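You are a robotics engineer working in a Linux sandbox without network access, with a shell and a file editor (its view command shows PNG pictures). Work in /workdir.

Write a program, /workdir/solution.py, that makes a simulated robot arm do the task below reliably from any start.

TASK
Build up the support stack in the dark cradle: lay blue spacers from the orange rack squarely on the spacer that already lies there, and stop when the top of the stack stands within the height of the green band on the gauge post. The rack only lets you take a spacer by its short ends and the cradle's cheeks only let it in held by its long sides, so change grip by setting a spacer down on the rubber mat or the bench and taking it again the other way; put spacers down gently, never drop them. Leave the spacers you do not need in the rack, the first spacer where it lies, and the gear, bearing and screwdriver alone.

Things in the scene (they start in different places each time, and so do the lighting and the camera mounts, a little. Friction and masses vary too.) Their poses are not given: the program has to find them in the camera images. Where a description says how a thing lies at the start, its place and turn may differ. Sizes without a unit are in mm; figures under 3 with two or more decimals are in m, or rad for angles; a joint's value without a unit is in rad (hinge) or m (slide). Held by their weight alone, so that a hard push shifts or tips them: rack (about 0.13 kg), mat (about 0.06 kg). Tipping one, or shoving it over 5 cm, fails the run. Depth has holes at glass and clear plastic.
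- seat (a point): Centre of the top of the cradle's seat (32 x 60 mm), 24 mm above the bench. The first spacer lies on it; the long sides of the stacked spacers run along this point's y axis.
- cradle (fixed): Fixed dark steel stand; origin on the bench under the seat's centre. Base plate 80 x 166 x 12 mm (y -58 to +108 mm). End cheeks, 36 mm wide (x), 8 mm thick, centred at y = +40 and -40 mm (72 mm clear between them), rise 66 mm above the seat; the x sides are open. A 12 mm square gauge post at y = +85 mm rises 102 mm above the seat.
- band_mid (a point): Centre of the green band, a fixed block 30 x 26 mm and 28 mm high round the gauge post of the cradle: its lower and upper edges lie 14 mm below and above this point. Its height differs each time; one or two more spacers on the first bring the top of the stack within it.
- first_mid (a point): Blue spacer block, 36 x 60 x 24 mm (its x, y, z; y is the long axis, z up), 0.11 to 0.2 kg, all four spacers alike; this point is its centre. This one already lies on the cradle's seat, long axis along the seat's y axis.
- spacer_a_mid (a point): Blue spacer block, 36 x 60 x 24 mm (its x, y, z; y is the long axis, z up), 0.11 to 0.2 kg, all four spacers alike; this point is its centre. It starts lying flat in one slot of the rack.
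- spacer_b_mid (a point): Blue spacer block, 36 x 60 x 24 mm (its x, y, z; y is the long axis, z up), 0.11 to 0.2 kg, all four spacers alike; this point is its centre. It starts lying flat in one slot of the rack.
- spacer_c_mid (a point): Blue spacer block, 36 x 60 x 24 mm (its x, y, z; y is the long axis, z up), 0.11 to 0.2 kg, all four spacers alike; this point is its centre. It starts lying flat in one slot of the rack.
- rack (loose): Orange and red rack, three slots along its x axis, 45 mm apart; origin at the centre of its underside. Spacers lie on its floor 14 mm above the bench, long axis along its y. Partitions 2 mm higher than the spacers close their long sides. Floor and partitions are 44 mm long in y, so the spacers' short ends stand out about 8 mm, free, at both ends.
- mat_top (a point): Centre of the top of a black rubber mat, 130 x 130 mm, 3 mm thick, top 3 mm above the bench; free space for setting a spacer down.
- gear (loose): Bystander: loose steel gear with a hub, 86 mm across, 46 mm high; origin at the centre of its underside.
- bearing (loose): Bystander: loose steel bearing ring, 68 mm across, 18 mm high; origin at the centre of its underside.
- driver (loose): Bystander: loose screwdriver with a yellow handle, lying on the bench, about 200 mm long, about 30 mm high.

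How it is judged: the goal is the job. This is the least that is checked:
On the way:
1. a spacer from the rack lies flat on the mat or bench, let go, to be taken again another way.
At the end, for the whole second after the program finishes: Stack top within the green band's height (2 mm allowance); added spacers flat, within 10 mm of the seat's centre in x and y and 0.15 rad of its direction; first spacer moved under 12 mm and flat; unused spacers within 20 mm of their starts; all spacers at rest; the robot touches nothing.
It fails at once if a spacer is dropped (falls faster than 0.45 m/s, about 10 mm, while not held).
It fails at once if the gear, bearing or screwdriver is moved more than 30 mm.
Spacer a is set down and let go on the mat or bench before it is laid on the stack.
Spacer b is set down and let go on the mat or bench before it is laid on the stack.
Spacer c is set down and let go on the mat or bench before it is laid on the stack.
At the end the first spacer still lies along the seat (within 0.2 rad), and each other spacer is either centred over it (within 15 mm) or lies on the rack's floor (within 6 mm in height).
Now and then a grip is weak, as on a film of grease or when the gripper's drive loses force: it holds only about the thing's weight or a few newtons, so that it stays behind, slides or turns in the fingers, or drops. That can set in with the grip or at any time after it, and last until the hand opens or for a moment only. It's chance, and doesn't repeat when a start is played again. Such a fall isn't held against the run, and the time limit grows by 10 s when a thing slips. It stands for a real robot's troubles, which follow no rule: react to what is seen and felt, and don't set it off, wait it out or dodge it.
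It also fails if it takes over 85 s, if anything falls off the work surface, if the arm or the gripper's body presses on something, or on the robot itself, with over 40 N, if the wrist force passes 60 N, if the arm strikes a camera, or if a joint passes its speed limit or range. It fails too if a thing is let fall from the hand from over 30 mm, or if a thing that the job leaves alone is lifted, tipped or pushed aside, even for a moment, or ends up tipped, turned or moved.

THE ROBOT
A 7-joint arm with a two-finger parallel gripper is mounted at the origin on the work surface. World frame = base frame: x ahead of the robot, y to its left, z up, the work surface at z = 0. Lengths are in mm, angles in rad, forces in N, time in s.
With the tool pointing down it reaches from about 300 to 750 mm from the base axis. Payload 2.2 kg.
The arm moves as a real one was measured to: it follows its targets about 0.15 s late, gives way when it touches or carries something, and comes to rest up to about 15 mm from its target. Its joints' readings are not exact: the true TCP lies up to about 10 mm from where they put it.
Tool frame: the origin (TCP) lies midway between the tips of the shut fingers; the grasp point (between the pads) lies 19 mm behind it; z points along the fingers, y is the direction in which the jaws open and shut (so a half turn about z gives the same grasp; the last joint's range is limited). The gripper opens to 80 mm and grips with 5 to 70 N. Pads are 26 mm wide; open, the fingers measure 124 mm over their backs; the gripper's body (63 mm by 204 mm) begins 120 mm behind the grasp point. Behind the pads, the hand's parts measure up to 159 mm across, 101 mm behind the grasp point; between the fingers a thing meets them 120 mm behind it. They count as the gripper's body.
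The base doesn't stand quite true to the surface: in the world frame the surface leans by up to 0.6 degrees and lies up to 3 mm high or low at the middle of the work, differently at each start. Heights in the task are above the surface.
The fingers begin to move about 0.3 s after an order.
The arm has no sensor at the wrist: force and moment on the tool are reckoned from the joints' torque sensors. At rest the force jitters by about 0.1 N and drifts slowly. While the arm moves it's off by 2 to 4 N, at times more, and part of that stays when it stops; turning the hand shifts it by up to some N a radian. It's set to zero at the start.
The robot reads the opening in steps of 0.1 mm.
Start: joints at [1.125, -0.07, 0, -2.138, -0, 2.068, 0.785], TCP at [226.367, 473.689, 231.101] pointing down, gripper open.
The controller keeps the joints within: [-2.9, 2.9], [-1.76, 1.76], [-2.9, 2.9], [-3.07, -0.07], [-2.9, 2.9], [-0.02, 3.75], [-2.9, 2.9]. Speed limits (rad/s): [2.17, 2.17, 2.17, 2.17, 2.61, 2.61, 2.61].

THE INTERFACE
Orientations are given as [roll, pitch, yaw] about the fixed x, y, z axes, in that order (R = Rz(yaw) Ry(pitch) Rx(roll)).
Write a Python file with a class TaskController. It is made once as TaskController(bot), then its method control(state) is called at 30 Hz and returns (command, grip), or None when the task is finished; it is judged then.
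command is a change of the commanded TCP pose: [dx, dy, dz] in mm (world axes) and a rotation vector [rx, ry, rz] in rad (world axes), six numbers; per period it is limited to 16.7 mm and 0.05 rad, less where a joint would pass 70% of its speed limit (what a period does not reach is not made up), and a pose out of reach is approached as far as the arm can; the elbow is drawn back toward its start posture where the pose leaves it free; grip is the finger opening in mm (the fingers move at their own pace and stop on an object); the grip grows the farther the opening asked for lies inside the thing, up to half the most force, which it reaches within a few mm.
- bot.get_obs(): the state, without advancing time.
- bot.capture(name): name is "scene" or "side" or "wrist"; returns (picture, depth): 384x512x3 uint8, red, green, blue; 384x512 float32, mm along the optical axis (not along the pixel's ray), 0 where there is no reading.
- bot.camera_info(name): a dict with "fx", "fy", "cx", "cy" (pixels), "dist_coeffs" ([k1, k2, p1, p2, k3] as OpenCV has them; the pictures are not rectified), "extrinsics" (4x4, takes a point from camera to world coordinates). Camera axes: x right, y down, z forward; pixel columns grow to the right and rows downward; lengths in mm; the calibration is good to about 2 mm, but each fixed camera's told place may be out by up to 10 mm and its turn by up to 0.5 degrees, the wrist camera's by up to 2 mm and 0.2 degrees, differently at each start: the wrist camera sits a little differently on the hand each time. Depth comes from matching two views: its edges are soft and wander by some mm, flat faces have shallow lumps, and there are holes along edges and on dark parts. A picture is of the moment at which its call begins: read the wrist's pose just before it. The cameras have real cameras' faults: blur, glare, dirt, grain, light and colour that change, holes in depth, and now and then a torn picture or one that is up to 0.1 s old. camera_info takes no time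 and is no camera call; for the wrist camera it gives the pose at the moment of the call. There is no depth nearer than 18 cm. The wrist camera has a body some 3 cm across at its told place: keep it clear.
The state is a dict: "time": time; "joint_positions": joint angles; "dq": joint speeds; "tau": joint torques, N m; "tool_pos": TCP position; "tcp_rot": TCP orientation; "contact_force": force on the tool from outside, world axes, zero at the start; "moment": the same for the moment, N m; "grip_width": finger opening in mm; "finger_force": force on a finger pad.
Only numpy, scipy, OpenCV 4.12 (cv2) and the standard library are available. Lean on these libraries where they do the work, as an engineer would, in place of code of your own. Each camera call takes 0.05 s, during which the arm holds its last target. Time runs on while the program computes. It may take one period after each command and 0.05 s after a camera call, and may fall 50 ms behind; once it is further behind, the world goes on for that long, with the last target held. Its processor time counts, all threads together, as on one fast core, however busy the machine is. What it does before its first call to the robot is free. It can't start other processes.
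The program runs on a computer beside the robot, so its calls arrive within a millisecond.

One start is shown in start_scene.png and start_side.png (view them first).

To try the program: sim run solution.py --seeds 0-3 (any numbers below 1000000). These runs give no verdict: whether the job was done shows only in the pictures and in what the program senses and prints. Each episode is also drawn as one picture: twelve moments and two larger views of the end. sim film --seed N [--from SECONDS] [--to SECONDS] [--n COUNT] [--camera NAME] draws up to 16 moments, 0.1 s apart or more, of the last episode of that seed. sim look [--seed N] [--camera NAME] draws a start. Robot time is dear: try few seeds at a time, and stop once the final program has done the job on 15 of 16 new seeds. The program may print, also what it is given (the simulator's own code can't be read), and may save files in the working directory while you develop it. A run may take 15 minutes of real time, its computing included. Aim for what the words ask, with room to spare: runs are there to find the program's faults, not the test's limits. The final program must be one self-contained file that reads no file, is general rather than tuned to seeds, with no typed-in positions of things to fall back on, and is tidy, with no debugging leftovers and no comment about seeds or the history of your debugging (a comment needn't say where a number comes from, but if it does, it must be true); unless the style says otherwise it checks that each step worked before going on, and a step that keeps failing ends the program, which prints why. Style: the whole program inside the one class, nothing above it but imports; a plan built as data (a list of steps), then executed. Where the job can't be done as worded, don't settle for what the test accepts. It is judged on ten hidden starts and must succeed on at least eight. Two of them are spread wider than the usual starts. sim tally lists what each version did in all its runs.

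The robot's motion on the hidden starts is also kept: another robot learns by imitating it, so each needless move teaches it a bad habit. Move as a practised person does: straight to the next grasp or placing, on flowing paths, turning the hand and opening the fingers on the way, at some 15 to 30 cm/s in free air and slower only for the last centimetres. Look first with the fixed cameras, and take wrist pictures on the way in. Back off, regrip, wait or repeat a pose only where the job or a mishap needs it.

View /workdir/start_scene.png

View /workdir/start_side.png

```bash
cd /workdir; ls -la; sim --help; sim run --help; sim look --help; sim film --help; nproc; python3 -c "import cv2,scipy,numpy;print(cv2.__version__,scipy.__version__,numpy.__version__)"; python3 -c "import matplotlib"
```

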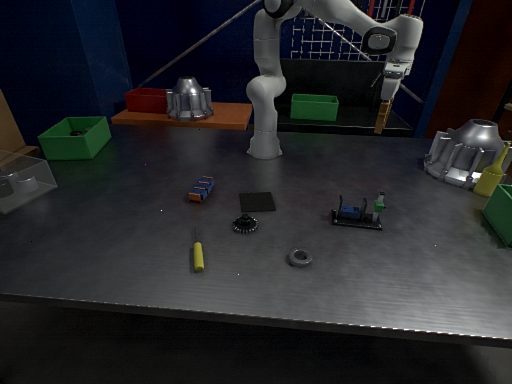

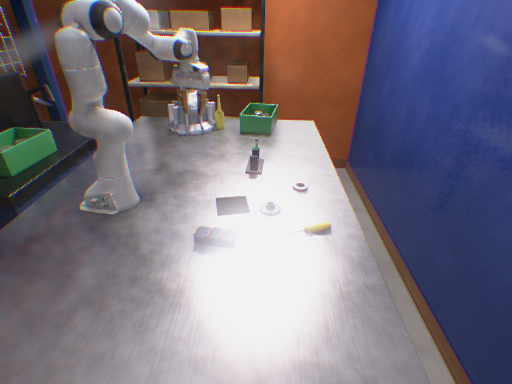

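```text
total 504
drwxr-xr-x  3 agent agent   4096 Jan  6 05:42 .
drwxr-xr-x 23 root  root    4096 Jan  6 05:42 ..
drwxr-xr-x  2 agent agent   4096 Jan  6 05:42 pics
-rw-r--r--  1 agent agent 248788 Jan  1  1970 start_scene.png
-rw-r--r--  1 agent agent 253535 Jan  1  1970 start_side.png
usage: sim [-h] {run,look,film,tally} ...

positional arguments:
  {run,look,film,tally}

options:
  -h, --help            show this help message and exit
usage: sim run [-h] [--seeds SEEDS] [--film] program

positional arguments:
  program

options:
  -h, --help     show this help message and exit
  --seeds SEEDS
  --film
usage: sim look [-h] [--seed SEED] [--camera CAMERA]

options:
  -h, --help       show this help message and exit
  --seed SEED
  --camera CAMERA
usage: sim film [-h] [--seed SEED] [--from START] [--to STOP] [--n N]
                [--camera CAMERA]

options:
  -h, --help       show this help message and exit
  --seed SEED
  --from START
  --to STOP
  --n N
  --camera CAMERA
4
4.12.0 1.16.1 2.3.5
Traceback (most recent call last):
  File "<string>", line 1, in <module>
    import matplotlib
ModuleNotFoundError: No module named 'matplotlib'
```

```bash
cd /workdir; ls -la . pics; sim tally; for s in 1 2 3; do sim look --seed $s; done; sim look --seed 1 --camera wrist; ls pics
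```

```text
.:
total 504
drwxr-xr-x  3 agent agent   4096 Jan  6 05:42 .
drwxr-xr-x 23 root  root    4096 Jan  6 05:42 ..
drwxr-xr-x  2 agent agent   4096 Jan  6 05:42 pics
-rw-r--r--  1 agent agent 248788 Jan  1  1970 start_scene.png
-rw-r--r--  1 agent agent 253535 Jan  1  1970 start_side.png

pics:
total 8
drwxr-xr-x 2 agent agent 4096 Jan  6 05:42 .
drwxr-xr-x 3 agent agent 4096 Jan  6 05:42 ..
no runs yet
picture: /workdir/pics/look_1.png
picture: /workdir/pics/look_2.png
picture: /workdir/pics/look_3.png
picture: /workdir/pics/look_4.png
look_1.png
look_2.png
look_3.png
look_4.png
```

View /workdir/pics/look_1.png

View /workdir/pics/look_2.png

View /workdir/pics/look_4.png

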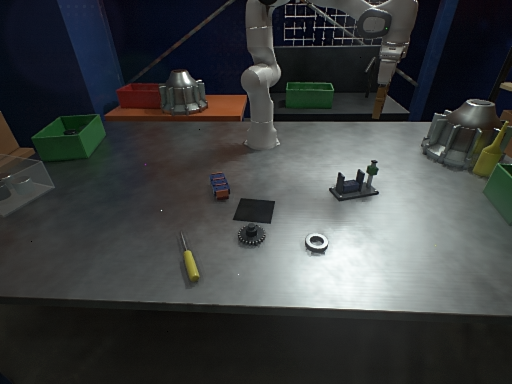

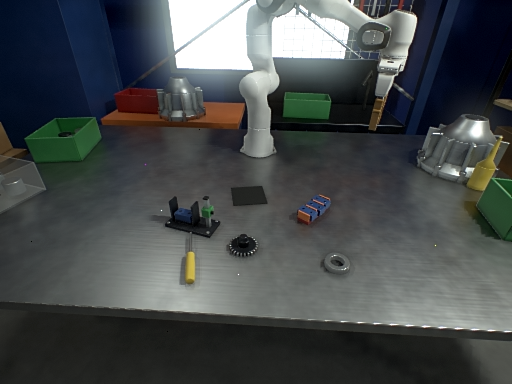

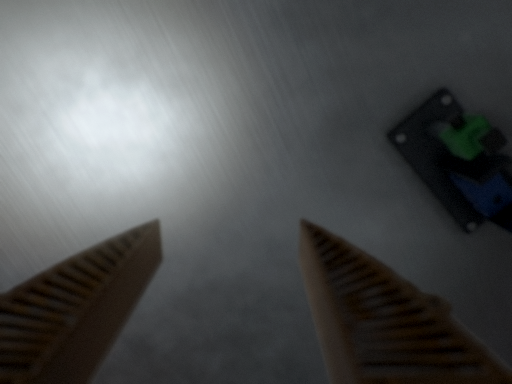

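```bash
cd /workdir; mkdir -p data; cat > probe0.py <<'E'
import numpy as np, pickle, os, time
class TaskController:
    def __init__(s, bot):
        s.bot=bot
    def control(s, st):
        d={'state':st}
        for n in ('scene','side','wrist'):
            d[n]=dict(info=s.bot.camera_info(n), shots=[s.bot.capture(n) for _ in range(3)])
        k=len([f for f in os.listdir('/workdir/data') if f.startswith('fix')])
        fn='/workdir/data/fix_%d.pkl'%int(time.time()*1000)
        pickle.dump(d,open(fn,'wb'))
        print(fn)
        if k==0:
            print(st)
            for n in ('scene','side','wrist'): print(n,d[n]['info'])
        return None
E
sim run probe0.py --seeds 0-7; ls data
```

```text
seed 0: ran (1.75 s)
  peaks (forces smoothed over 0.04 s; joint_speed as a share of its limit): {'wrist_N': 0.04, 'joint_speed': 0.0}
  printed:
    /workdir/data/fix_1799216203488.pkl
seed 1: ran (1.75 s)
  peaks (forces smoothed over 0.04 s; joint_speed as a share of its limit): {'wrist_N': 0.04, 'joint_speed': 0.0}
  printed:
    /workdir/data/fix_1799216203677.pkl
seed 2: ran (1.75 s)
  peaks (forces smoothed over 0.04 s; joint_speed as a share of its limit): {'wrist_N': 0.05, 'joint_speed': 0.0}
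  printed:
    /workdir/data/fix_1799216203334.pkl
seed 3: ran (1.75 s)
  peaks (forces smoothed over 0.04 s; joint_speed as a share of its limit): {'wrist_N': 0.03, 'joint_speed': 0.0}
  printed:
    /workdir/data/fix_1799216203275.pkl
    {'time': 0.0, 'joint_positions': array([ 1.12500945e+00, -6.70923128e-02, -2.72123080e-06, -2.13782091e+00,
            2.64063887e-05,  2.06800803e+00,  7.85009196e-01]), 'dq': array([ 6.97324367e-05,  1.05132530e-03, -1.77072294e-04,  2.30427679e-04,
            5.33226381e-04, -4.16781650e-04, -1.87721437e-04]), 'tau': array([ 2.22416812e-01, -2.86952989e+01,  1.60469718e-01,  2.29790350e+01,
            5.77788504e-01,  2.49065275e+00, -5.11203268e-03]), 'tool_pos': array([226.28607108, 473.54221519, 229.60841626]), 'tcp_rot': array([-3.14156932e+00,  2.72057122e-03,  1.12498495e+00]), 'contact_force': array([0., 0., 0.]), 'moment': array([-0.00145161, -0.002018  , -0.00308588]), 'finger_force': 0.0, 'grip_width': 80.514}
    scene {'fx': 279.3706666666667, 'fy': 279.3706666666667, 'cx': 253.79866666666663, 'cy': 196.04399999999998, 'dist_coeffs': array([0., 0., 0., 0., 0.]), 'extrinsics': array([[-7.66248324e-02,  5.33373460e-01, -8.42402153e-01,
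             1.35578674e+03],
           [ 9.97055368e-01,  3.84157115e-02, -6.63688706e-02,
             5.20635829e+01],
           [-3.03791609e-03, -8.45007092e-01, -5.34746469e-01,
             5.91999468e+02],
           [ 0.00000000e+00,  0.00000000e+00,  0.00000000e+00,
             1.00000000e+00]])}
    side {'fx': 293.08000000000004, 'fy': 293.168, 'cx': 257.48400000000004, 'cy': 186.324, 'dist_coeffs': array([-0.0326 ,  0.03686, -0.00016, -0.00024, -0.01284]), 'extrinsics': array([[ 9.99239942e-01,  3.57775862e-02, -1.54758872e-02,
             5.88599047e+02],
           [ 3.19711320e-02, -5.25050858e-01,  8.50470131e-01,
            -9.68483580e+02],
           [ 2.23021405e-02, -8.50318505e-01, -5.25795639e-01,
             6.83588235e+02],
           [ 0.00000000e+00,  0.00000000e+00,  0.00000000e+00,
             1.00000000e+00]])}
    wrist {'fx': 345.92, 'fy': 345.76, 'cx': 256.3, 'cy': 191.82, 'dist_coeffs': array([-0.028 ,  0.0185,  0.    ,  0.    ,  0.    ]), 'extrinsics': array([[ 9.01846826e-01, -4.16245975e-01, -1.15808426e-01,
             2.72303885e+02],
           [-4.32055696e-01, -8.69108391e-01, -2.40787212e-01,
             5.38199390e+02],
           [-4.23367520e-04,  2.67188873e-01, -9.63644087e-01,
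             4.16682091e+02],
           [ 0.00000000e+00,  0.00000000e+00,  0.00000000e+00,
             1.00000000e+00]])}
seed 4: ran (1.75 s)
  peaks (forces smoothed over 0.04 s; joint_speed as a share of its limit): {'wrist_N': 0.03, 'joint_speed': 0.0}
  printed:
    /workdir/data/fix_1799216208479.pkl
seed 5: ran (1.75 s)
  peaks (forces smoothed over 0.04 s; joint_speed as a share of its limit): {'wrist_N': 0.04, 'joint_speed': 0.0}
  printed:
    /workdir/data/fix_1799216208679.pkl
seed 6: ran (1.75 s)
  peaks (forces smoothed over 0.04 s; joint_speed as a share of its limit): {'wrist_N': 0.04, 'joint_speed': 0.0}
  printed:
    /workdir/data/fix_1799216208657.pkl
seed 7: ran (1.75 s)
  peaks (forces smoothed over 0.04 s; joint_speed as a share of its limit): {'wrist_N': 0.08, 'joint_speed': 0.0}
  printed:
    /workdir/data/fix_1799216208998.pkl
8 run
fix_1799216203275.pkl
fix_1799216203334.pkl
fix_1799216203488.pkl
fix_1799216203677.pkl
fix_1799216208479.pkl
fix_1799216208657.pkl
fix_1799216208679.pkl
fix_1799216208998.pkl
```

```bash
cd /workdir/data; i=0; for t in 3488 3677 3334 3275 8479 8679 8657 8998; do mv fix_179921620$t.pkl fix_$i.pkl; i=$((i+1)); done; cd ..
cat > lib.py <<'E'
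import numpy as np, cv2, pickle
def rays(info):
    u,v=np.meshgrid(np.arange(512.),np.arange(384.))
    K=np.array([[info['fx'],0,info['cx']],[0,info['fy'],info['cy']],[0,0,1]])
    n=cv2.undistortPoints(np.stack([u,v],-1).reshape(-1,1,2),K,np.array(info['dist_coeffs'],float)).reshape(384,512,2)
    return np.concatenate([n,np.ones((384,512,1))],-1)
def cloud(info,d):
    T=info['extrinsics']; return (rays(info)*d[...,None])@T[:3,:3].T+T[:3,3]
def proj(info,P):
    T=np.linalg.inv(info['extrinsics']);K=np.array([[info['fx'],0,info['cx']],[0,info['fy'],info['cy']],[0,0,1]])
    P=np.asarray(P,float); sh=P.shape[:-1]
    return cv2.projectPoints(P.reshape(-1,3)@T[:3,:3].T+T[:3,3],np.zeros(3),np.zeros(3),K,np.array(info['dist_coeffs'],float))[0].reshape(*sh,2)
E
cat > v.py <<'E'
from lib import *
import sys
for cam,(x0,x1,y0,y1) in (('scene',(130,410,150,290)),('side',(150,350,120,260))):
  rows=[]
  for s in range(8):
    d=pickle.load(open(f'data/fix_{s}.pkl','rb'))[cam]
    im,dep=d['shots'][0]; P=cloud(d['info'],dep)
    h=cv2.applyColorMap(np.clip((P[...,2]+20)*2,0,255).astype(np.uint8),cv2.COLORMAP_TURBO);h[dep==0]=0
    rows.append(cv2.resize(np.hstack([im[y0:y1,x0:x1,::-1],h[y0:y1,x0:x1]]),None,fx=3,fy=3,interpolation=cv2.INTER_NEAREST))
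  cv2.imwrite(f'pics/{cam}_a.png',np.vstack(rows[:4]));cv2.imwrite(f'pics/{cam}_b.png',np.vstack(rows[4:]))
E
python3 v.py
```

View /workdir/pics/scene_a.png

View /workdir/pics/scene_b.png

View /workdir/pics/side_a.png

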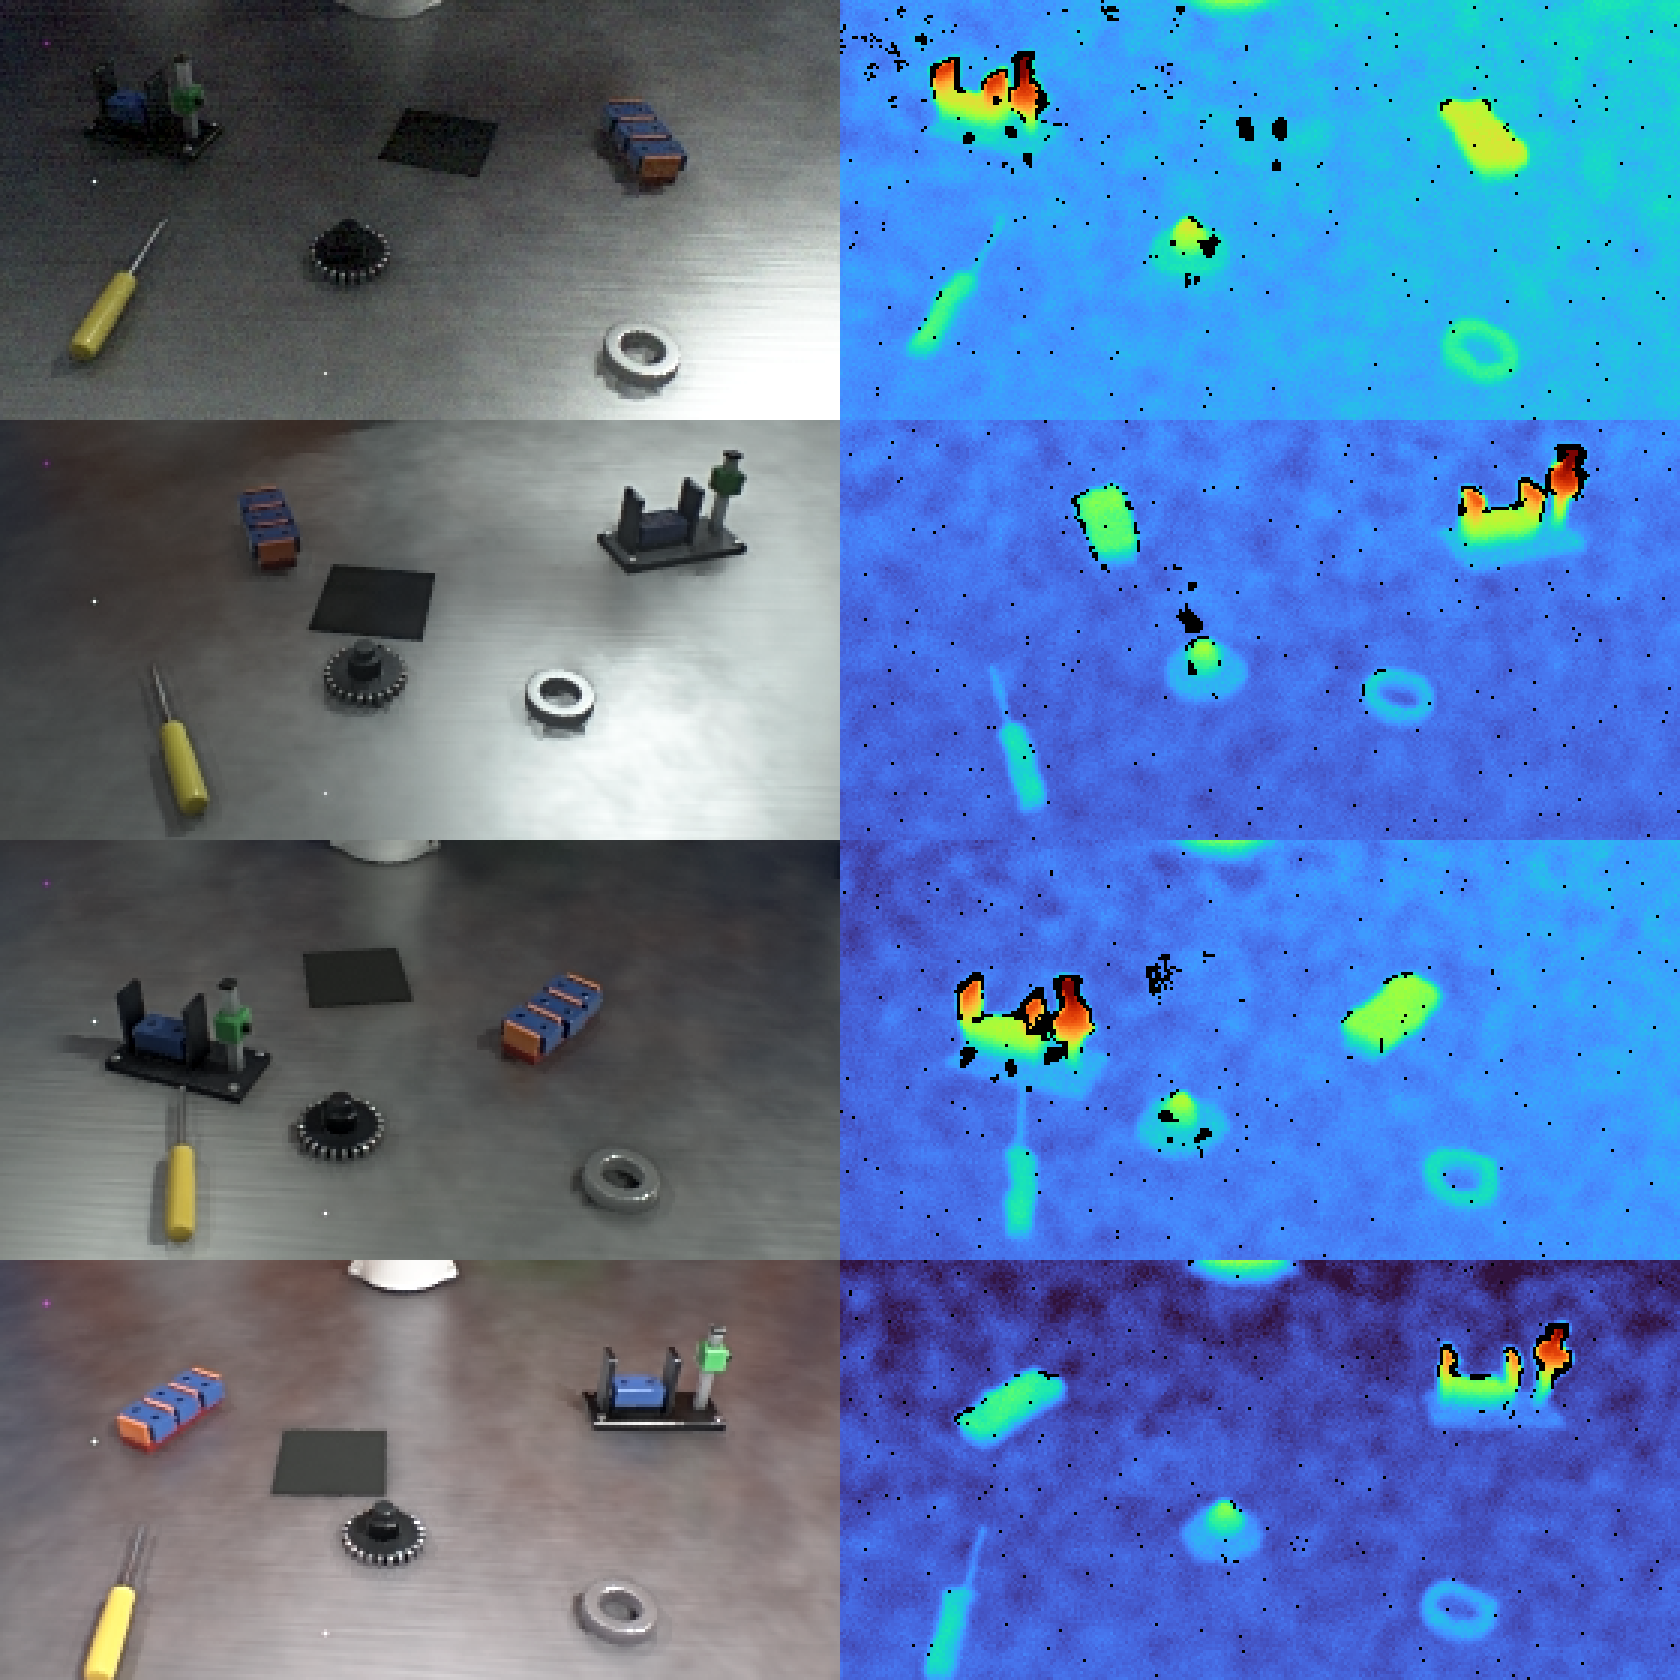

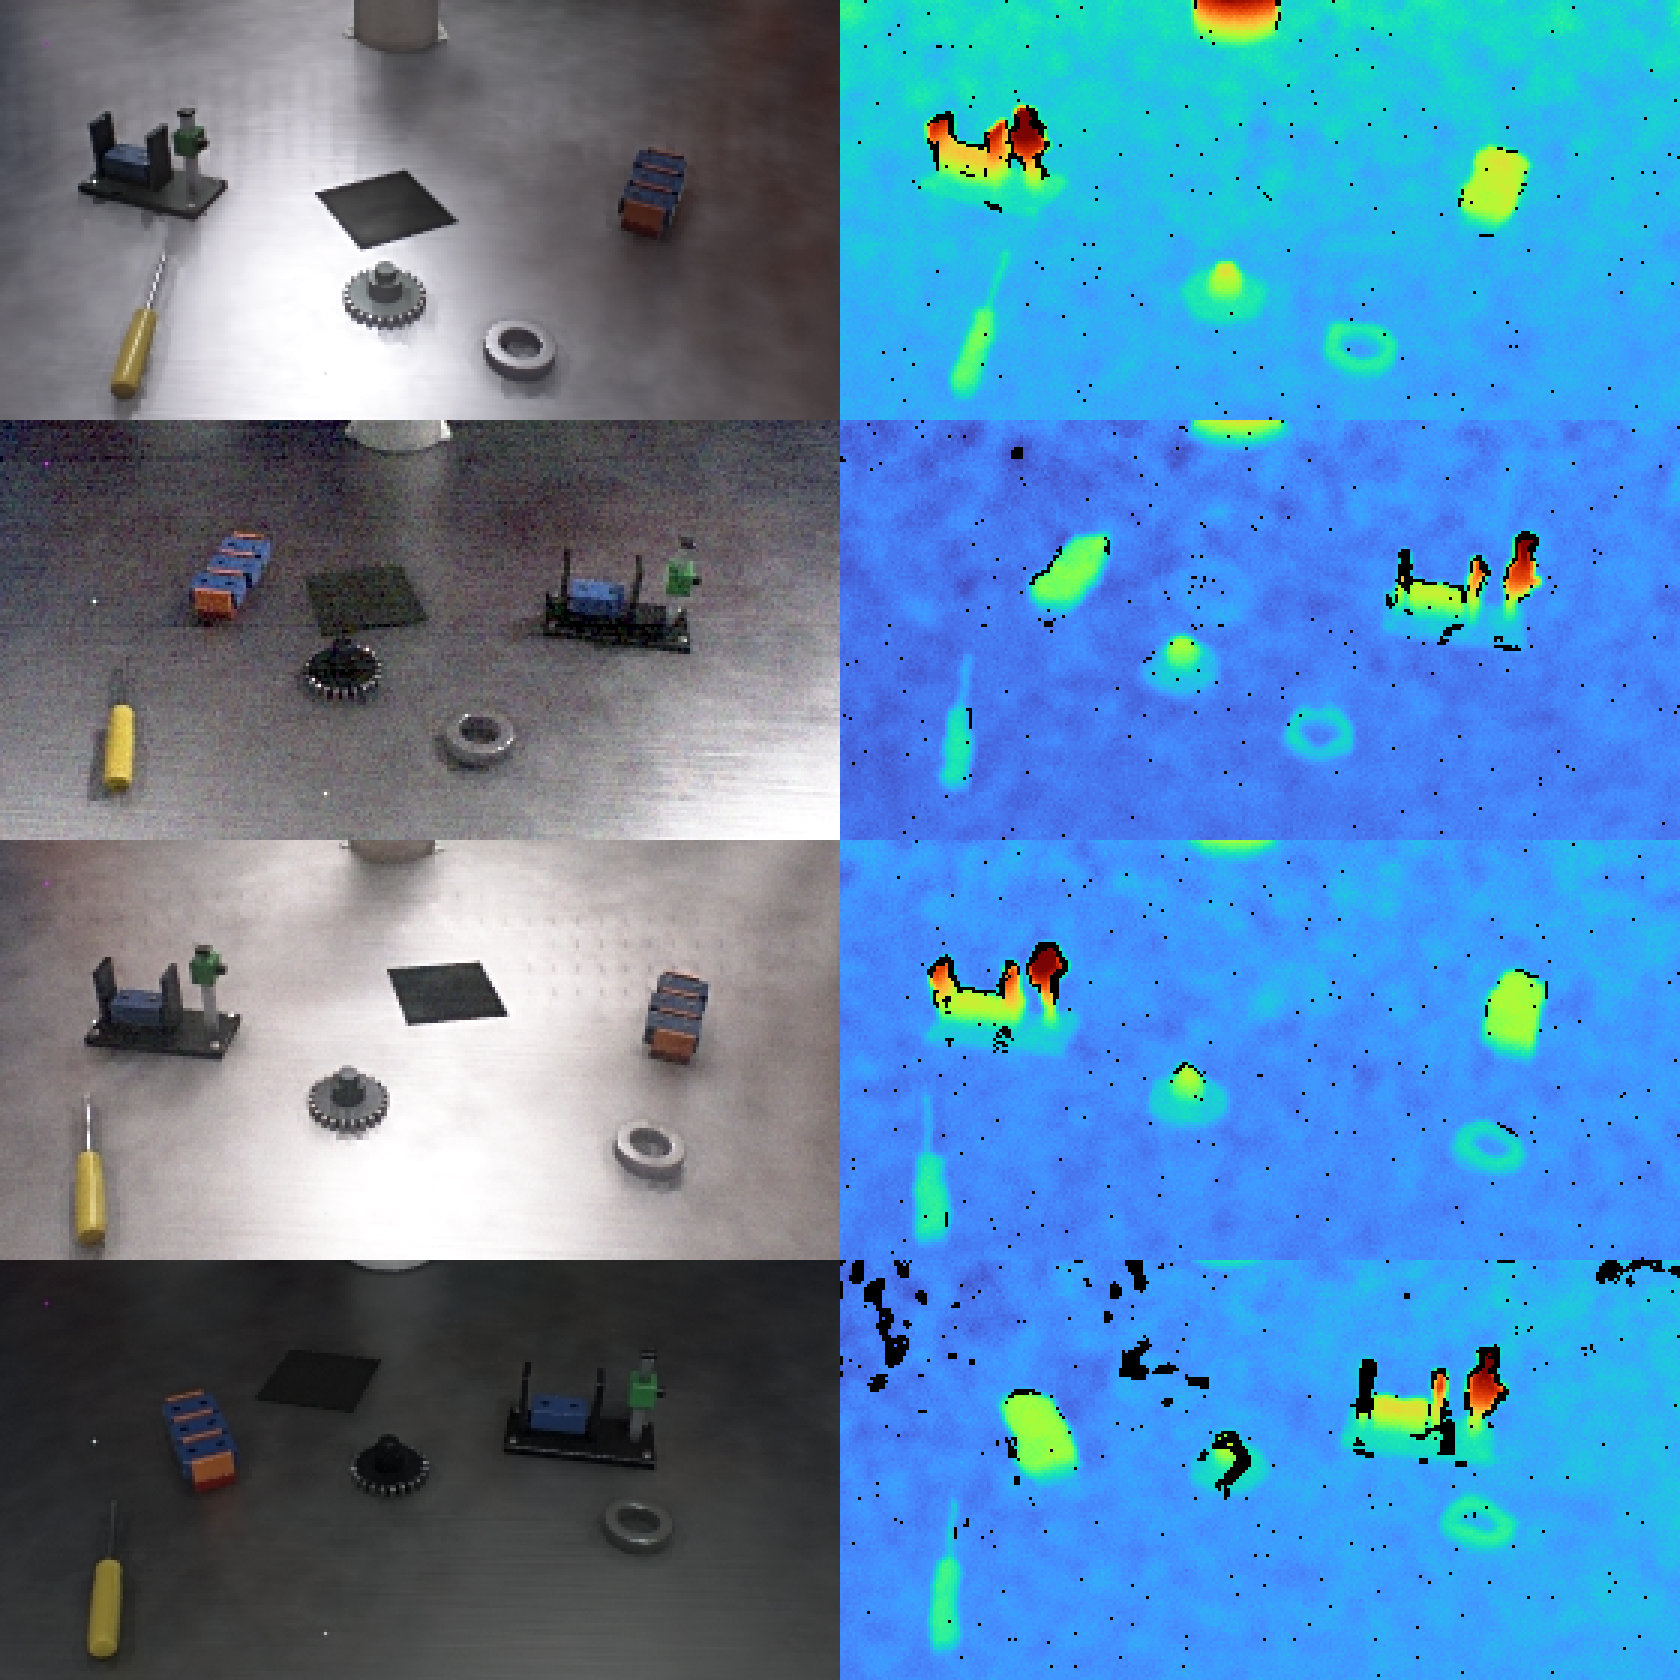

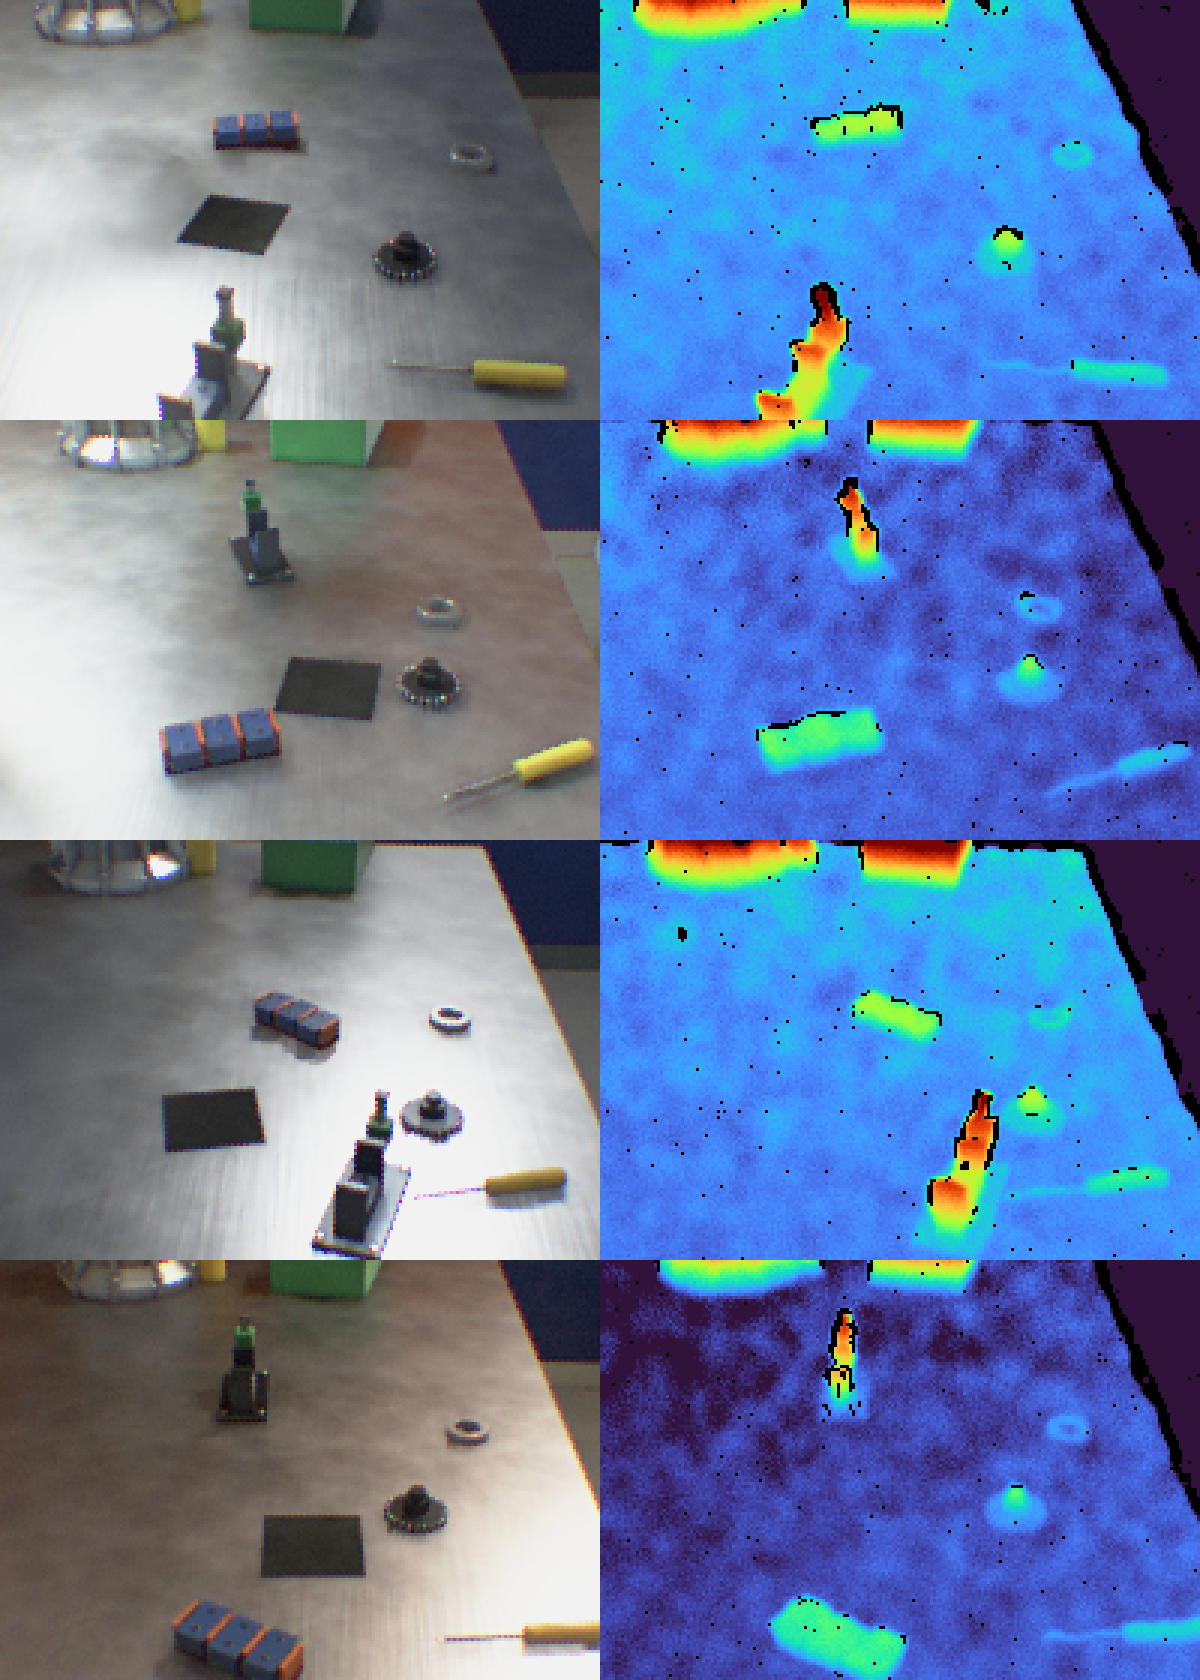

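```bash
cd /workdir; cat > c1.py <<'E'
from lib import *
import time
from scipy import ndimage, optimize
np.set_printoptions(precision=2,suppress=True,linewidth=200)
for s in range(8):
  for cam in ('scene','side'):
    d=pickle.load(open(f'data/fix_{s}.pkl','rb'))[cam]
    im=np.median([x[0] for x in d['shots']],0).astype(np.float32); dep=np.median([x[1] for x in d['shots']],0)
    P=cloud(d['info'],dep); r=np.hypot(P[...,0],P[...,1])
    ws=(dep>0)&(r>220)&(r<850)&(P[...,0]>100)&(abs(P[...,2]-60)<110)
    m=ws&(abs(P[...,2])<30)
    for tol in (10,5,4):
        Q=P[m];c=np.linalg.lstsq(np.c_[Q[:,:2],np.ones(len(Q))],Q[:,2],rcond=None)[0]
        h=P[...,2]-P[...,:2]@c[:2]-c[2]; m=ws&(abs(h)<tol)
    print(s,cam,'plane',c*[1000,1000,1],h[m].std(),'wb',np.median(im[m],0), 'frame noise',np.std((d['shots'][0][1]-d['shots'][1][1])[m&(d['shots'][0][1]>0)&(d['shots'][1][1]>0)]))
    R,G,B=np.moveaxis(im,-1,0); S=im.max(-1)+10
    bl=(B-np.maximum(R,G))/S;gr=(G-np.maximum(R,B))/S;org=(R-np.maximum(G,B))/S
    lab,n=ndimage.label(ws&(h>20),np.ones((3,3)))
    for k in range(1,n+1):
        q=lab==k
        if q.sum()<25: continue
        g=q&(gr>.12)
        print('    ',q.sum(),P[q].mean(0)[:2],'h90 %.0f'%np.percentile(h[q],95),'b g o',(bl[q]>.12).sum(),g.sum(),(org[q]>.2).sum(), np.percentile(h[g],[5,50,95]) if g.sum()>4 else '')
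E
python3 c1.py
```

```text
0 scene plane [-3.17 11.62 10.39] 1.6445690343864467 wb [69. 71. 71.] frame noise 3.9624603
     545 [145.28 810.16] h90 141 b g o 0 0 0 
     509 [ 448.82 -298.65] h90 89 b g o 173 91 0 [37.81 68.98 82.84]
     423 [475.45 330.08] h90 40 b g o 254 0 65 
     123 [686.71 -24.87] h90 45 b g o 12 5 0 [24.   31.11 37.97]
     96 [ 780.25 -249.95] h90 27 b g o 0 0 0 
0 side plane [-6.9   8.73  7.23] 1.5927945203989118 wb [164. 168. 167.] frame noise 3.738736
     309 [144.86 796.46] h90 141 b g o 30 3 8 
     211 [466.16 317.28] h90 41 b g o 163 0 11 
     74 [685.04 -29.27] h90 42 b g o 17 0 2 
     697 [ 450.22 -305.88] h90 95 b g o 142 29 16 [68.32 77.21 80.74]
     58 [ 777.04 -258.  ] h90 24 b g o 0 0 0 
1 scene plane [-6.74  2.67  1.54] 1.6547728364726377 wb [105. 109. 107.] frame noise 3.765442
     905 [151.29 801.43] h90 158 b g o 0 0 0 
     162 [432.24 418.96] h90 114 b g o 0 66 0 [ 75.42  90.27 101.26]
     345 [ 461.17 -148.31] h90 40 b g o 200 0 66 
     400 [465.91 337.9 ] h90 79 b g o 159 0 0 
     117 [718.14  -8.93] h90 45 b g o 0 0 0 
     33 [ 821.3  -178.61] h90 26 b g o 0 0 0 
1 side plane [-11.67  -1.19   0.95] 1.6007095066839847 wb [212. 217. 217.] frame noise 3.6097665
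     325 [144.17 805.36] h90 159 b g o 18 6 7 [ 50.04  69.72 161.14]
     191 [446.35 351.49] h90 94 b g o 71 32 0 [72.93 85.99 99.06]
     62 [703.32 -16.73] h90 45 b g o 5 1 2 
     498 [ 443.86 -157.51] h90 38 b g o 371 0 68 
     31 [ 818.08 -182.16] h90 25 b g o 0 0 0 
2 scene plane [-0.05 13.7  -0.06] 1.6362276556857873 wb [77. 78. 78.] frame noise 3.7156572
     711 [143.26 808.41] h90 153 b g o 0 0 0 
     493 [533.56 224.49] h90 39 b g o 326 0 110 
     675 [ 624.53 -182.56] h90 96 b g o 285 117 0 [51.92 76.14 89.84]
     123 [720.27  -5.66] h90 45 b g o 2 0 0 
     113 [ 807.58 -141.93] h90 25 b g o 0 0 0 
2 side plane [ 7.79 10.39 -0.84] 1.5837425800926688 wb [118. 120. 122.] frame noise 3.5797925
     321 [149.61 803.18] h90 145 b g o 41 3 6 
     244 [536.47 217.44] h90 37 b g o 152 0 34 
     73 [726.82 -10.34] h90 42 b g o 21 3 7 
     521 [ 629.34 -201.86] h90 88 b g o 174 19 29 [78.18 82.58 90.16]
     38 [ 813.38 -152.1 ] h90 25 b g o 0 0 2 
3 scene plane [ 11.62   0.41 -15.  ] 1.6669546340779635 wb [129. 118. 118.] frame noise 3.911587
     652 [145.71 810.82] h90 163 b g o 0 0 0 
     146 [408.74 404.49] h90 109 b g o 0 78 0 [ 66.02  88.15 100.52]
     332 [420.75 316.64] h90 78 b g o 196 0 0 
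     426 [ 491.48 -270.99] h90 42 b g o 295 0 83 
     114 [693.95  10.83] h90 43 b g o 0 0 0 
3 side plane [ 11.75  -3.84 -16.58] 1.6242050399594883 wb [124. 114. 104.] frame noise 3.5488818
     360 [145.73 808.22] h90 167 b g o 4 1 26 
     182 [428.37 332.03] h90 98 b g o 14 27 4 [79.9  88.85 98.79]
     67 [695.94   9.13] h90 43 b g o 4 1 14 
     716 [ 488.14 -274.25] h90 41 b g o 395 0 155 
4 scene plane [-12.01  -3.28  18.67] 1.6327134530207368 wb [105. 102. 108.] frame noise 4.0565534
     522 [148.23 811.03] h90 148 b g o 9 0 0 
     165 [ 543.06 -223.52] h90 111 b g o 1 54 0 [75.25 90.26 98.78]
     385 [ 519.4  -303.14] h90 80 b g o 216 0 0 
     414 [505.16 333.89] h90 41 b g o 225 0 85 
     124 [712.74  19.83] h90 44 b g o 0 0 0 
     82 [ 800.99 -206.71] h90 28 b g o 0 0 0 
4 side plane [-10.07   1.28   4.73] 1.5697212898272594 wb [117. 104.  97.] frame noise 3.5243788
     289 [137.62 810.64] h90 154 b g o 2 0 77 
     242 [497.25 329.2 ] h90 42 b g o 105 0 63 
     56 [708.85  12.57] h90 41 b g o 2 11 10 [21.19 26.85 40.96]
     648 [ 527.13 -288.83] h90 102 b g o 131 100 36 [ 47.26  90.12 105.67]
     41 [ 793.81 -215.5 ] h90 24 b g o 0 0 17 
5 scene plane [-3.06  4.38  1.83] 1.6395146737240682 wb [97. 92. 97.] frame noise 3.98241
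     601 [150.3  807.56] h90 159 b g o 1 2 0 
     383 [ 514.39 -193.35] h90 39 b g o 248 0 80 
     177 [548.23 339.61] h90 113 b g o 2 85 0 [46.31 77.57 91.01]
     329 [550.4 255. ] h90 68 b g o 223 2 0 
     111 [668.51 -38.23] h90 45 b g o 25 13 4 [22.69 29.69 39.83]
     63 [ 794.03 -244.39] h90 26 b g o 0 0 0 
5 side plane [ 2.68 12.16  3.27] 1.6068927842077108 wb [217. 211. 215.] frame noise 3.754178
     288 [142.39 801.26] h90 144 b g o 30 1 12 
     215 [545.92 258.76] h90 89 b g o 77 8 11 [78.38 88.51 91.61]
     70 [661.48 -38.21] h90 43 b g o 10 0 7 
     571 [ 498.27 -195.65] h90 39 b g o 212 1 62 
     63 [ 787.15 -243.55] h90 24 b g o 0 0 11 
6 scene plane [-4.99  3.65  6.57] 1.63255030176676 wb [166. 157. 157.] frame noise 4.1171107
     628 [150.04 805.53] h90 153 b g o 0 0 0 
     142 [ 593.87 -186.48] h90 118 b g o 0 67 0 [ 87.96 104.53 116.19]
     427 [ 587.31 -272.32] h90 81 b g o 201 0 0 
     432 [531.19 358.3 ] h90 41 b g o 136 0 108 
     118 [701.32 -14.63] h90 45 b g o 0 0 0 
6 side plane [-1.67  0.66  6.11] 1.5917722449467666 wb [104. 100. 102.] frame noise 3.5229504
     309 [145.47 811.75] h90 150 b g o 18 7 2 [ 28.56 120.62 159.27]
     181 [526.84 364.2 ] h90 37 b g o 130 0 27 
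     49 [696.49 -12.23] h90 41 b g o 7 0 5 
     549 [ 584.38 -240.6 ] h90 110 b g o 187 78 0 [ 77.96 101.92 114.37]
7 scene plane [-0.26 10.55  5.81] 1.6073062725831937 wb [43. 44. 45.] frame noise 3.7535033
     722 [141.75 810.27] h90 149 b g o 0 0 0 
     134 [ 145.4  -834.94] h90 110 b g o 0 134 0 [ 25.07  64.61 109.61]
     173 [561.27 291.95] h90 112 b g o 5 100 0 [54.17 81.18 94.64]
     323 [549.27 214.1 ] h90 60 b g o 236 0 0 
     478 [ 584.99 -195.84] h90 41 b g o 295 0 128 
     92 [615.22  13.55] h90 44 b g o 2 0 0 
     65 [ 797.33 -238.18] h90 27 b g o 0 0 0 
7 side plane [4.96 8.38 1.28] 1.5512581935900225 wb [144. 156. 148.] frame noise 3.661867
     266 [137.8  804.72] h90 151 b g o 22 6 4 [ 31.69  46.7  158.5 ]
     245 [541.45 208.44] h90 87 b g o 56 24 0 [72.71 85.13 90.17]
     67 [605.65   9.61] h90 41 b g o 6 1 0 
     596 [ 568.97 -210.89] h90 40 b g o 437 0 89 
     29 [ 792.19 -245.7 ] h90 23 b g o 0 0 0
```

```bash
cd /workdir; cat > coarse.py <<'E'
import cv2
import numpy as np
from scipy import ndimage, optimize
from scipy.spatial.transform import Rotation


class Coarse:
    CRADLE_BOXES = np.array([[0, 25, 6, 40, 83, 6], [0, 0, 30, 18, 30, 18], [0, 40, 45, 18, 4, 45],
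                             [0, -40, 45, 18, 4, 45], [0, 85, 63, 6, 6, 63], [0, 85, 84, 15, 13, 14]], float)
    RACK_BOXES = np.array([[0, 0, 20, 70, 22, 20], [0, 0, 26, 63, 30, 12]], float)
    def __init__(self, bot):
        self.bot = bot
        self.ray_cache = {}

    @staticmethod
    def turn(a):
        return np.array([[np.cos(a), -np.sin(a)], [np.sin(a), np.cos(a)]])

    def rays(self, name):
        if name not in self.ray_cache:
            i = self.bot.camera_info(name)
            k = np.array([[i["fx"], 0, i["cx"]], [0, i["fy"], i["cy"]], [0, 0, 1]])
            x, y = cv2.initInverseRectificationMap(k, np.asarray(i["dist_coeffs"], float), np.eye(3), np.eye(3), (512, 384), cv2.CV_32FC1)
            self.ray_cache[name] = np.dstack([x, y, np.ones_like(x)])
        return self.ray_cache[name]

    @staticmethod
    def project(info, points):
        pose = info["extrinsics"]
        c = (points - pose[:3, 3]) @ pose[:3, :3]
        z = np.maximum(c[..., 2], 1.0)
        x, y = c[..., 0] / z, c[..., 1] / z
        k1, k2, p1, p2, k3 = info["dist_coeffs"]
        r2 = np.minimum(x * x + y * y, 1.5)
        k = 1 + r2 * (k1 + r2 * (k2 + r2 * k3))
        return np.stack([info["fx"] * (x * k + 2 * p1 * x * y + p2 * (r2 + 2 * x * x)) + info["cx"],
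                         info["fy"] * (y * k + 2 * p2 * x * y + p1 * (r2 + 2 * y * y)) + info["cy"]], -1)

    def fixed_view(self, name):
        shots = [self.bot.capture(name) for _ in range(3)]
        rgb, depth = (np.maximum(np.minimum(a, b), np.minimum(np.maximum(a, b), c)) for a, b, c in zip(*shots))
        info = self.bot.camera_info(name)
        pose = info["extrinsics"]
        cloud = cv2.transform(self.rays(name) * depth[..., None], pose[:3])
        reach = np.hypot(cloud[..., 0], cloud[..., 1])
        area = (depth > 0) & (reach > 220) & (reach < 900) & (cloud[..., 0] > 150) & (np.abs(cloud[..., 1]) < 680)
        flat = cloud[area & (np.abs(cloud[..., 2]) < 35)][::5].astype(float)
        basis = np.c_[flat[:, :2], np.ones(len(flat))]
        keep = np.ones(len(flat), bool)
        for tolerance in (10, 5, 4, 4):
            plane = np.linalg.lstsq(basis[keep], flat[keep, 2], rcond=None)[0]
            keep = np.abs(basis @ plane - flat[:, 2]) < tolerance
        level = np.eye(4)
        level[2, [0, 1, 3]] = -plane
        cloud = cv2.transform(cloud, level[:3])
        rgb = rgb.astype(np.float32)
        grey = np.median(rgb[area & (np.abs(cloud[..., 2]) < 4)][::7], 0) + 1
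        rgb *= grey.mean() / grey
        return dict(rgb=rgb, cloud=cloud, area=area, info=info, plane=plane)

    @staticmethod
    def tints(rgb):
        r, g, b = cv2.split(cv2.GaussianBlur(rgb, (3, 3), 0.7))
        scale = np.maximum(np.maximum(r, g), b) + 10
        return (r - np.maximum(g, b)) / scale, (g - np.maximum(r, b)) / scale, (b - np.maximum(r, g)) / scale

    @staticmethod
    def blobs(mask, least, bridge=3):
        count, labels = cv2.connectedComponents(cv2.dilate(mask.astype(np.uint8), np.ones((bridge, bridge), np.uint8)))
        labels[~mask] = 0
        sizes = np.bincount(labels[mask], minlength=count)
        return [labels == k for k in np.argsort(-sizes)[:8] if sizes[k] >= least]

    def fit_boxes(self, points, boxes, start):
        def distance(p):
            local = np.c_[(points[:, :2] - p[:2]) @ self.turn(p[2]), points[:, 2]]
            d = np.abs(local[:, None] - boxes[:, :3]) - boxes[:, 3:]
            return (np.linalg.norm(np.maximum(d, 0), axis=2) + np.minimum(d.max(2), 0)).min(1)
        fit = optimize.least_squares(distance, start, loss="cauchy", f_scale=4, x_scale=[1, 1, 0.02], max_nfev=20)
        return fit.x, np.mean(np.abs(fit.fun) < 7)

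    def find_stands(self, view):
        cloud = view["cloud"]
        height = np.where(view["area"], cloud[..., 2], 0)
        red, green, blue = self.tints(view["rgb"])
        low = (height > 18) & (height < 58)
        found = {}
        pairs = []
        for b in self.blobs(low & (blue > 0.12), 12):
            for g in self.blobs((height > 50) & (height < 125) & (green > 0.12), 6):
                centre = np.median(cloud[b], 0)[:2]
                post = np.median(cloud[g], 0)
                span = post[:2] - centre
                if abs(np.linalg.norm(span) - 85) < 28:
                    pairs.append((blue[b].sum() * green[g].sum(), *centre, np.arctan2(span[1], span[0]) - np.pi / 2, post[2]))
        if pairs:
            _, x, y, yaw, band = max(pairs)
            points = cloud[(height > 16) & (height < 130)]
            local = (points[:, :2] - (x, y)) @ self.turn(yaw)
            boxes = self.CRADLE_BOXES.copy()
            boxes[-1, 2] = band
            pose, share = self.fit_boxes(points[(np.abs(local - (0, 25)) < (40, 90)).all(1)], boxes, [x, y, yaw])
            if share > 0.5:
                found["cradle"], found["band"] = pose, band
            found['cs']=share
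        racks = [(min(np.sum(red[b] > 0.2), np.sum(blue[b] > 0.12)), b) for b in self.blobs(low & ((blue > 0.12) | (red > 0.2)), 40)]
        score, blob = max(racks, key=lambda r: r[0], default=(0, None))
        if score >= 8:
            centre = np.median(cloud[blob], 0)[:2]
            axis = np.linalg.eigh(np.cov(cloud[blob][:, :2].T))[1][:, 1]
            yaw = np.arctan2(axis[1], axis[0])
            points = cloud[low]
            local = (points[:, :2] - centre) @ self.turn(yaw)
            pose, share = self.fit_boxes(points[(np.abs(local) < (95, 45)).all(1)], self.RACK_BOXES, [*centre, yaw])
            if share > 0.6:
                found["rack"] = pose
            found['rs']=share
        return found

    def find_mat(self, view):
        cell = 5.0
        x, y = np.meshgrid(np.arange(150, 900, cell), np.arange(-650, 650, cell), indexing="ij")
        a, b, c = view["plane"]
        pixels = self.project(view["info"], np.dstack([x, y, a * x + b * y + c + 3])).astype(np.float32)
        shade = np.log(cv2.remap(view["rgb"], pixels, None, cv2.INTER_LINEAR).mean(2) + 8)
        raised = cv2.remap((view["area"] & (view["cloud"][..., 2] > 9)).astype(np.float32), pixels, None, cv2.INTER_NEAREST)
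        offsets = np.dstack(np.mgrid[-22:23, -22:23]) * cell
        best = (0.12, None)
        for yaw in np.arange(0, np.pi / 2, np.pi / 16):
            u, v = np.moveaxis(offsets @ self.turn(yaw), 2, 0)
            def mean(image, mask):
                return cv2.filter2D(image, -1, mask.astype(np.float32) / mask.sum())
            inside = np.maximum(np.abs(u), np.abs(v)) < 63
            steps = []
            for s, t in ((u, v), (-u, v), (v, u), (-v, u)):
                outer, inner = (np.abs(t) < 58) & (np.abs(s - 74) < 8), (np.abs(t) < 58) & (np.abs(s - 56) < 8)
                steps.append(cv2.filter2D(shade, -1, (outer / outer.sum() - inner / inner.sum()).astype(np.float32)))
            score = (np.min(steps, 0) + np.mean(steps, 0)) / 2 * (mean(raised, inside) < 0.25) * (np.hypot(x, y) < 800)* (np.hypot(x, y) >280)
            k = np.unravel_index(score.argmax(), score.shape)
            if score[k] > best[0]:
                best = (score[k], np.array([x[k], y[k], yaw]))
        return {} if best[1] is None else {"mat": best[1],'ms':best[0]}
E
cat > c2.py <<'E'
from lib import *
from coarse import *
import time
cv2.setNumThreads(1)
np.set_printoptions(precision=2,suppress=True,linewidth=200)
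class B:
    def __init__(s,d): s.d=d;s.k=0
    def capture(s,n): s.k+=1; return s.d[n]['shots'][s.k%3]
    def camera_info(s,n): return s.d[n]['info']
for s in range(8):
  c=Coarse(B(pickle.load(open(f'data/fix_{s}.pkl','rb'))))
  for cam in ('scene','side'):
    t=time.process_time();v=c.fixed_view(cam);t1=time.process_time();f=c.find_stands(v);t2=time.process_time();f.update(c.find_mat(v));t3=time.process_time()
    print(s,cam,{k:np.round(x,2).tolist() for k,x in f.items()},np.diff([t,t1,t2,t3]))
print(abs(c.rays('side')-rays(c.bot.camera_info('side'))).max())
E
OMP_NUM_THREADS=1 python3 c2.py
```

```text
0 scene {'cradle': [435.56, -322.76, -0.34], 'band': 70.94999694824219, 'cs': 0.94, 'rack': [463.63, 332.67, -3.02], 'rs': 1.0, 'mat': [450.0, 80.0, 1.37], 'ms': 0.6499999761581421} [0.04 0.03 0.1 ]
0 side {'cradle': [439.91, -322.06, -0.34], 'band': 77.62000274658203, 'cs': 0.9, 'mat': [445.0, 70.0, 1.37], 'ms': 0.7599999904632568} [0.04 0.02 0.09]
1 scene {'cradle': [460.89, 338.65, 0.34], 'band': 90.47000122070312, 'cs': 0.93, 'rack': [450.85, -148.77, -2.74], 'rs': 0.99, 'mat': [580.0, -5.0, 0.0], 'ms': 0.8100000023841858} [0.04 0.03 0.1 ]
1 side {'cradle': [452.15, 340.3, 0.33], 'band': 87.04000091552734, 'cs': 0.84, 'rack': [442.04, -149.19, -2.82], 'rs': 0.96, 'mat': [570.0, -10.0, 0.0], 'ms': 0.5600000023841858} [0.03 0.02 0.1 ]
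2 scene {'cradle': [612.1, -208.51, -0.28], 'band': 77.22000122070312, 'cs': 0.95, 'rack': [522.03, 227.17, 2.52], 'rs': 1.0, 'mat': [425.0, -15.0, 0.2], 'ms': 0.550000011920929} [0.04 0.03 0.09]
2 side {'rack': [533.96, 229.04, 2.49], 'rs': 0.93, 'mat': [435.0, -20.0, 0.2], 'ms': 0.8899999856948853} [0.03 0.01 0.09]
3 scene {'cradle': [417.65, 317.99, 0.09], 'band': 87.63999938964844, 'cs': 0.96, 'rack': [480.64, -275.35, 2.68], 'rs': 0.99, 'mat': [555.0, -60.0, 0.0], 'ms': 0.5600000023841858} [0.03 0.03 0.09]
3 side {'rack': [487.36, -266.46, 2.66], 'rs': 0.99, 'mat': [560.0, -60.0, 0.0], 'ms': 0.7799999713897705} [0.03 0.01 0.09]
4 scene {'cradle': [515.65, -306.35, -0.29], 'band': 90.31999969482422, 'cs': 0.96, 'rack': [495.66, 337.22, 2.81], 'rs': 1.0, 'mat': [535.0, 10.0, 0.59], 'ms': 1.0499999523162842} [0.03 0.03 0.1 ]
4 side {'cradle': [519.01, -304.43, -0.3], 'band': 93.33999633789062, 'cs': 0.92, 'rack': [498.37, 340.16, 2.79], 'rs': 0.98, 'mat': [535.0, 5.0, 0.59], 'ms': 0.49000000953674316} [0.03 0.03 0.09]
5 scene {'cradle': [544.68, 252.84, -0.12], 'band': 78.79000091552734, 'cs': 0.97, 'rack': [501.38, -195.92, 2.98], 'rs': 1.0, 'mat': [515.0, -30.0, 0.2], 'ms': 0.3199999928474426} [0.03 0.03 0.09]
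5 side {'cradle': [543.87, 253.0, -0.21], 'band': 87.44000244140625, 'cs': 0.81, 'rack': [495.65, -187.94, -3.32], 'rs': 0.99, 'mat': [510.0, -25.0, 0.39], 'ms': 0.8799999952316284} [0.03 0.03 0.09]
6 scene {'cradle': [582.59, -272.18, -0.08], 'band': 104.66000366210938, 'cs': 0.98, 'rack': [519.15, 361.84, 2.86], 'rs': 1.0, 'mat': [465.0, 90.0, 0.2], 'ms': 1.149999976158142} [0.03 0.03 0.09]
6 side {'rack': [518.37, 379.39, 2.72], 'rs': 0.84, 'mat': [465.0, 95.0, 0.2], 'ms': 0.5400000214576721} [0.03 0.01 0.09]
7 scene {'cradle': [544.14, 209.12, -0.2], 'band': 81.44000244140625, 'cs': 0.99, 'rack': [569.81, -199.08, -2.72], 'rs': 1.0, 'mat': [415.0, -75.0, 1.37], 'ms': 0.44999998807907104} [0.03 0.03 0.1 ]
7 side {'cradle': [540.23, 205.85, -0.2], 'band': 84.94999694824219, 'cs': 0.84, 'rack': [570.29, -201.42, -2.71], 'rs': 0.99, 'mat': [410.0, -85.0, 1.37], 'ms': 0.46000000834465027} [0.03 0.02 0.1 ]
2.9802019851921102e-08
```

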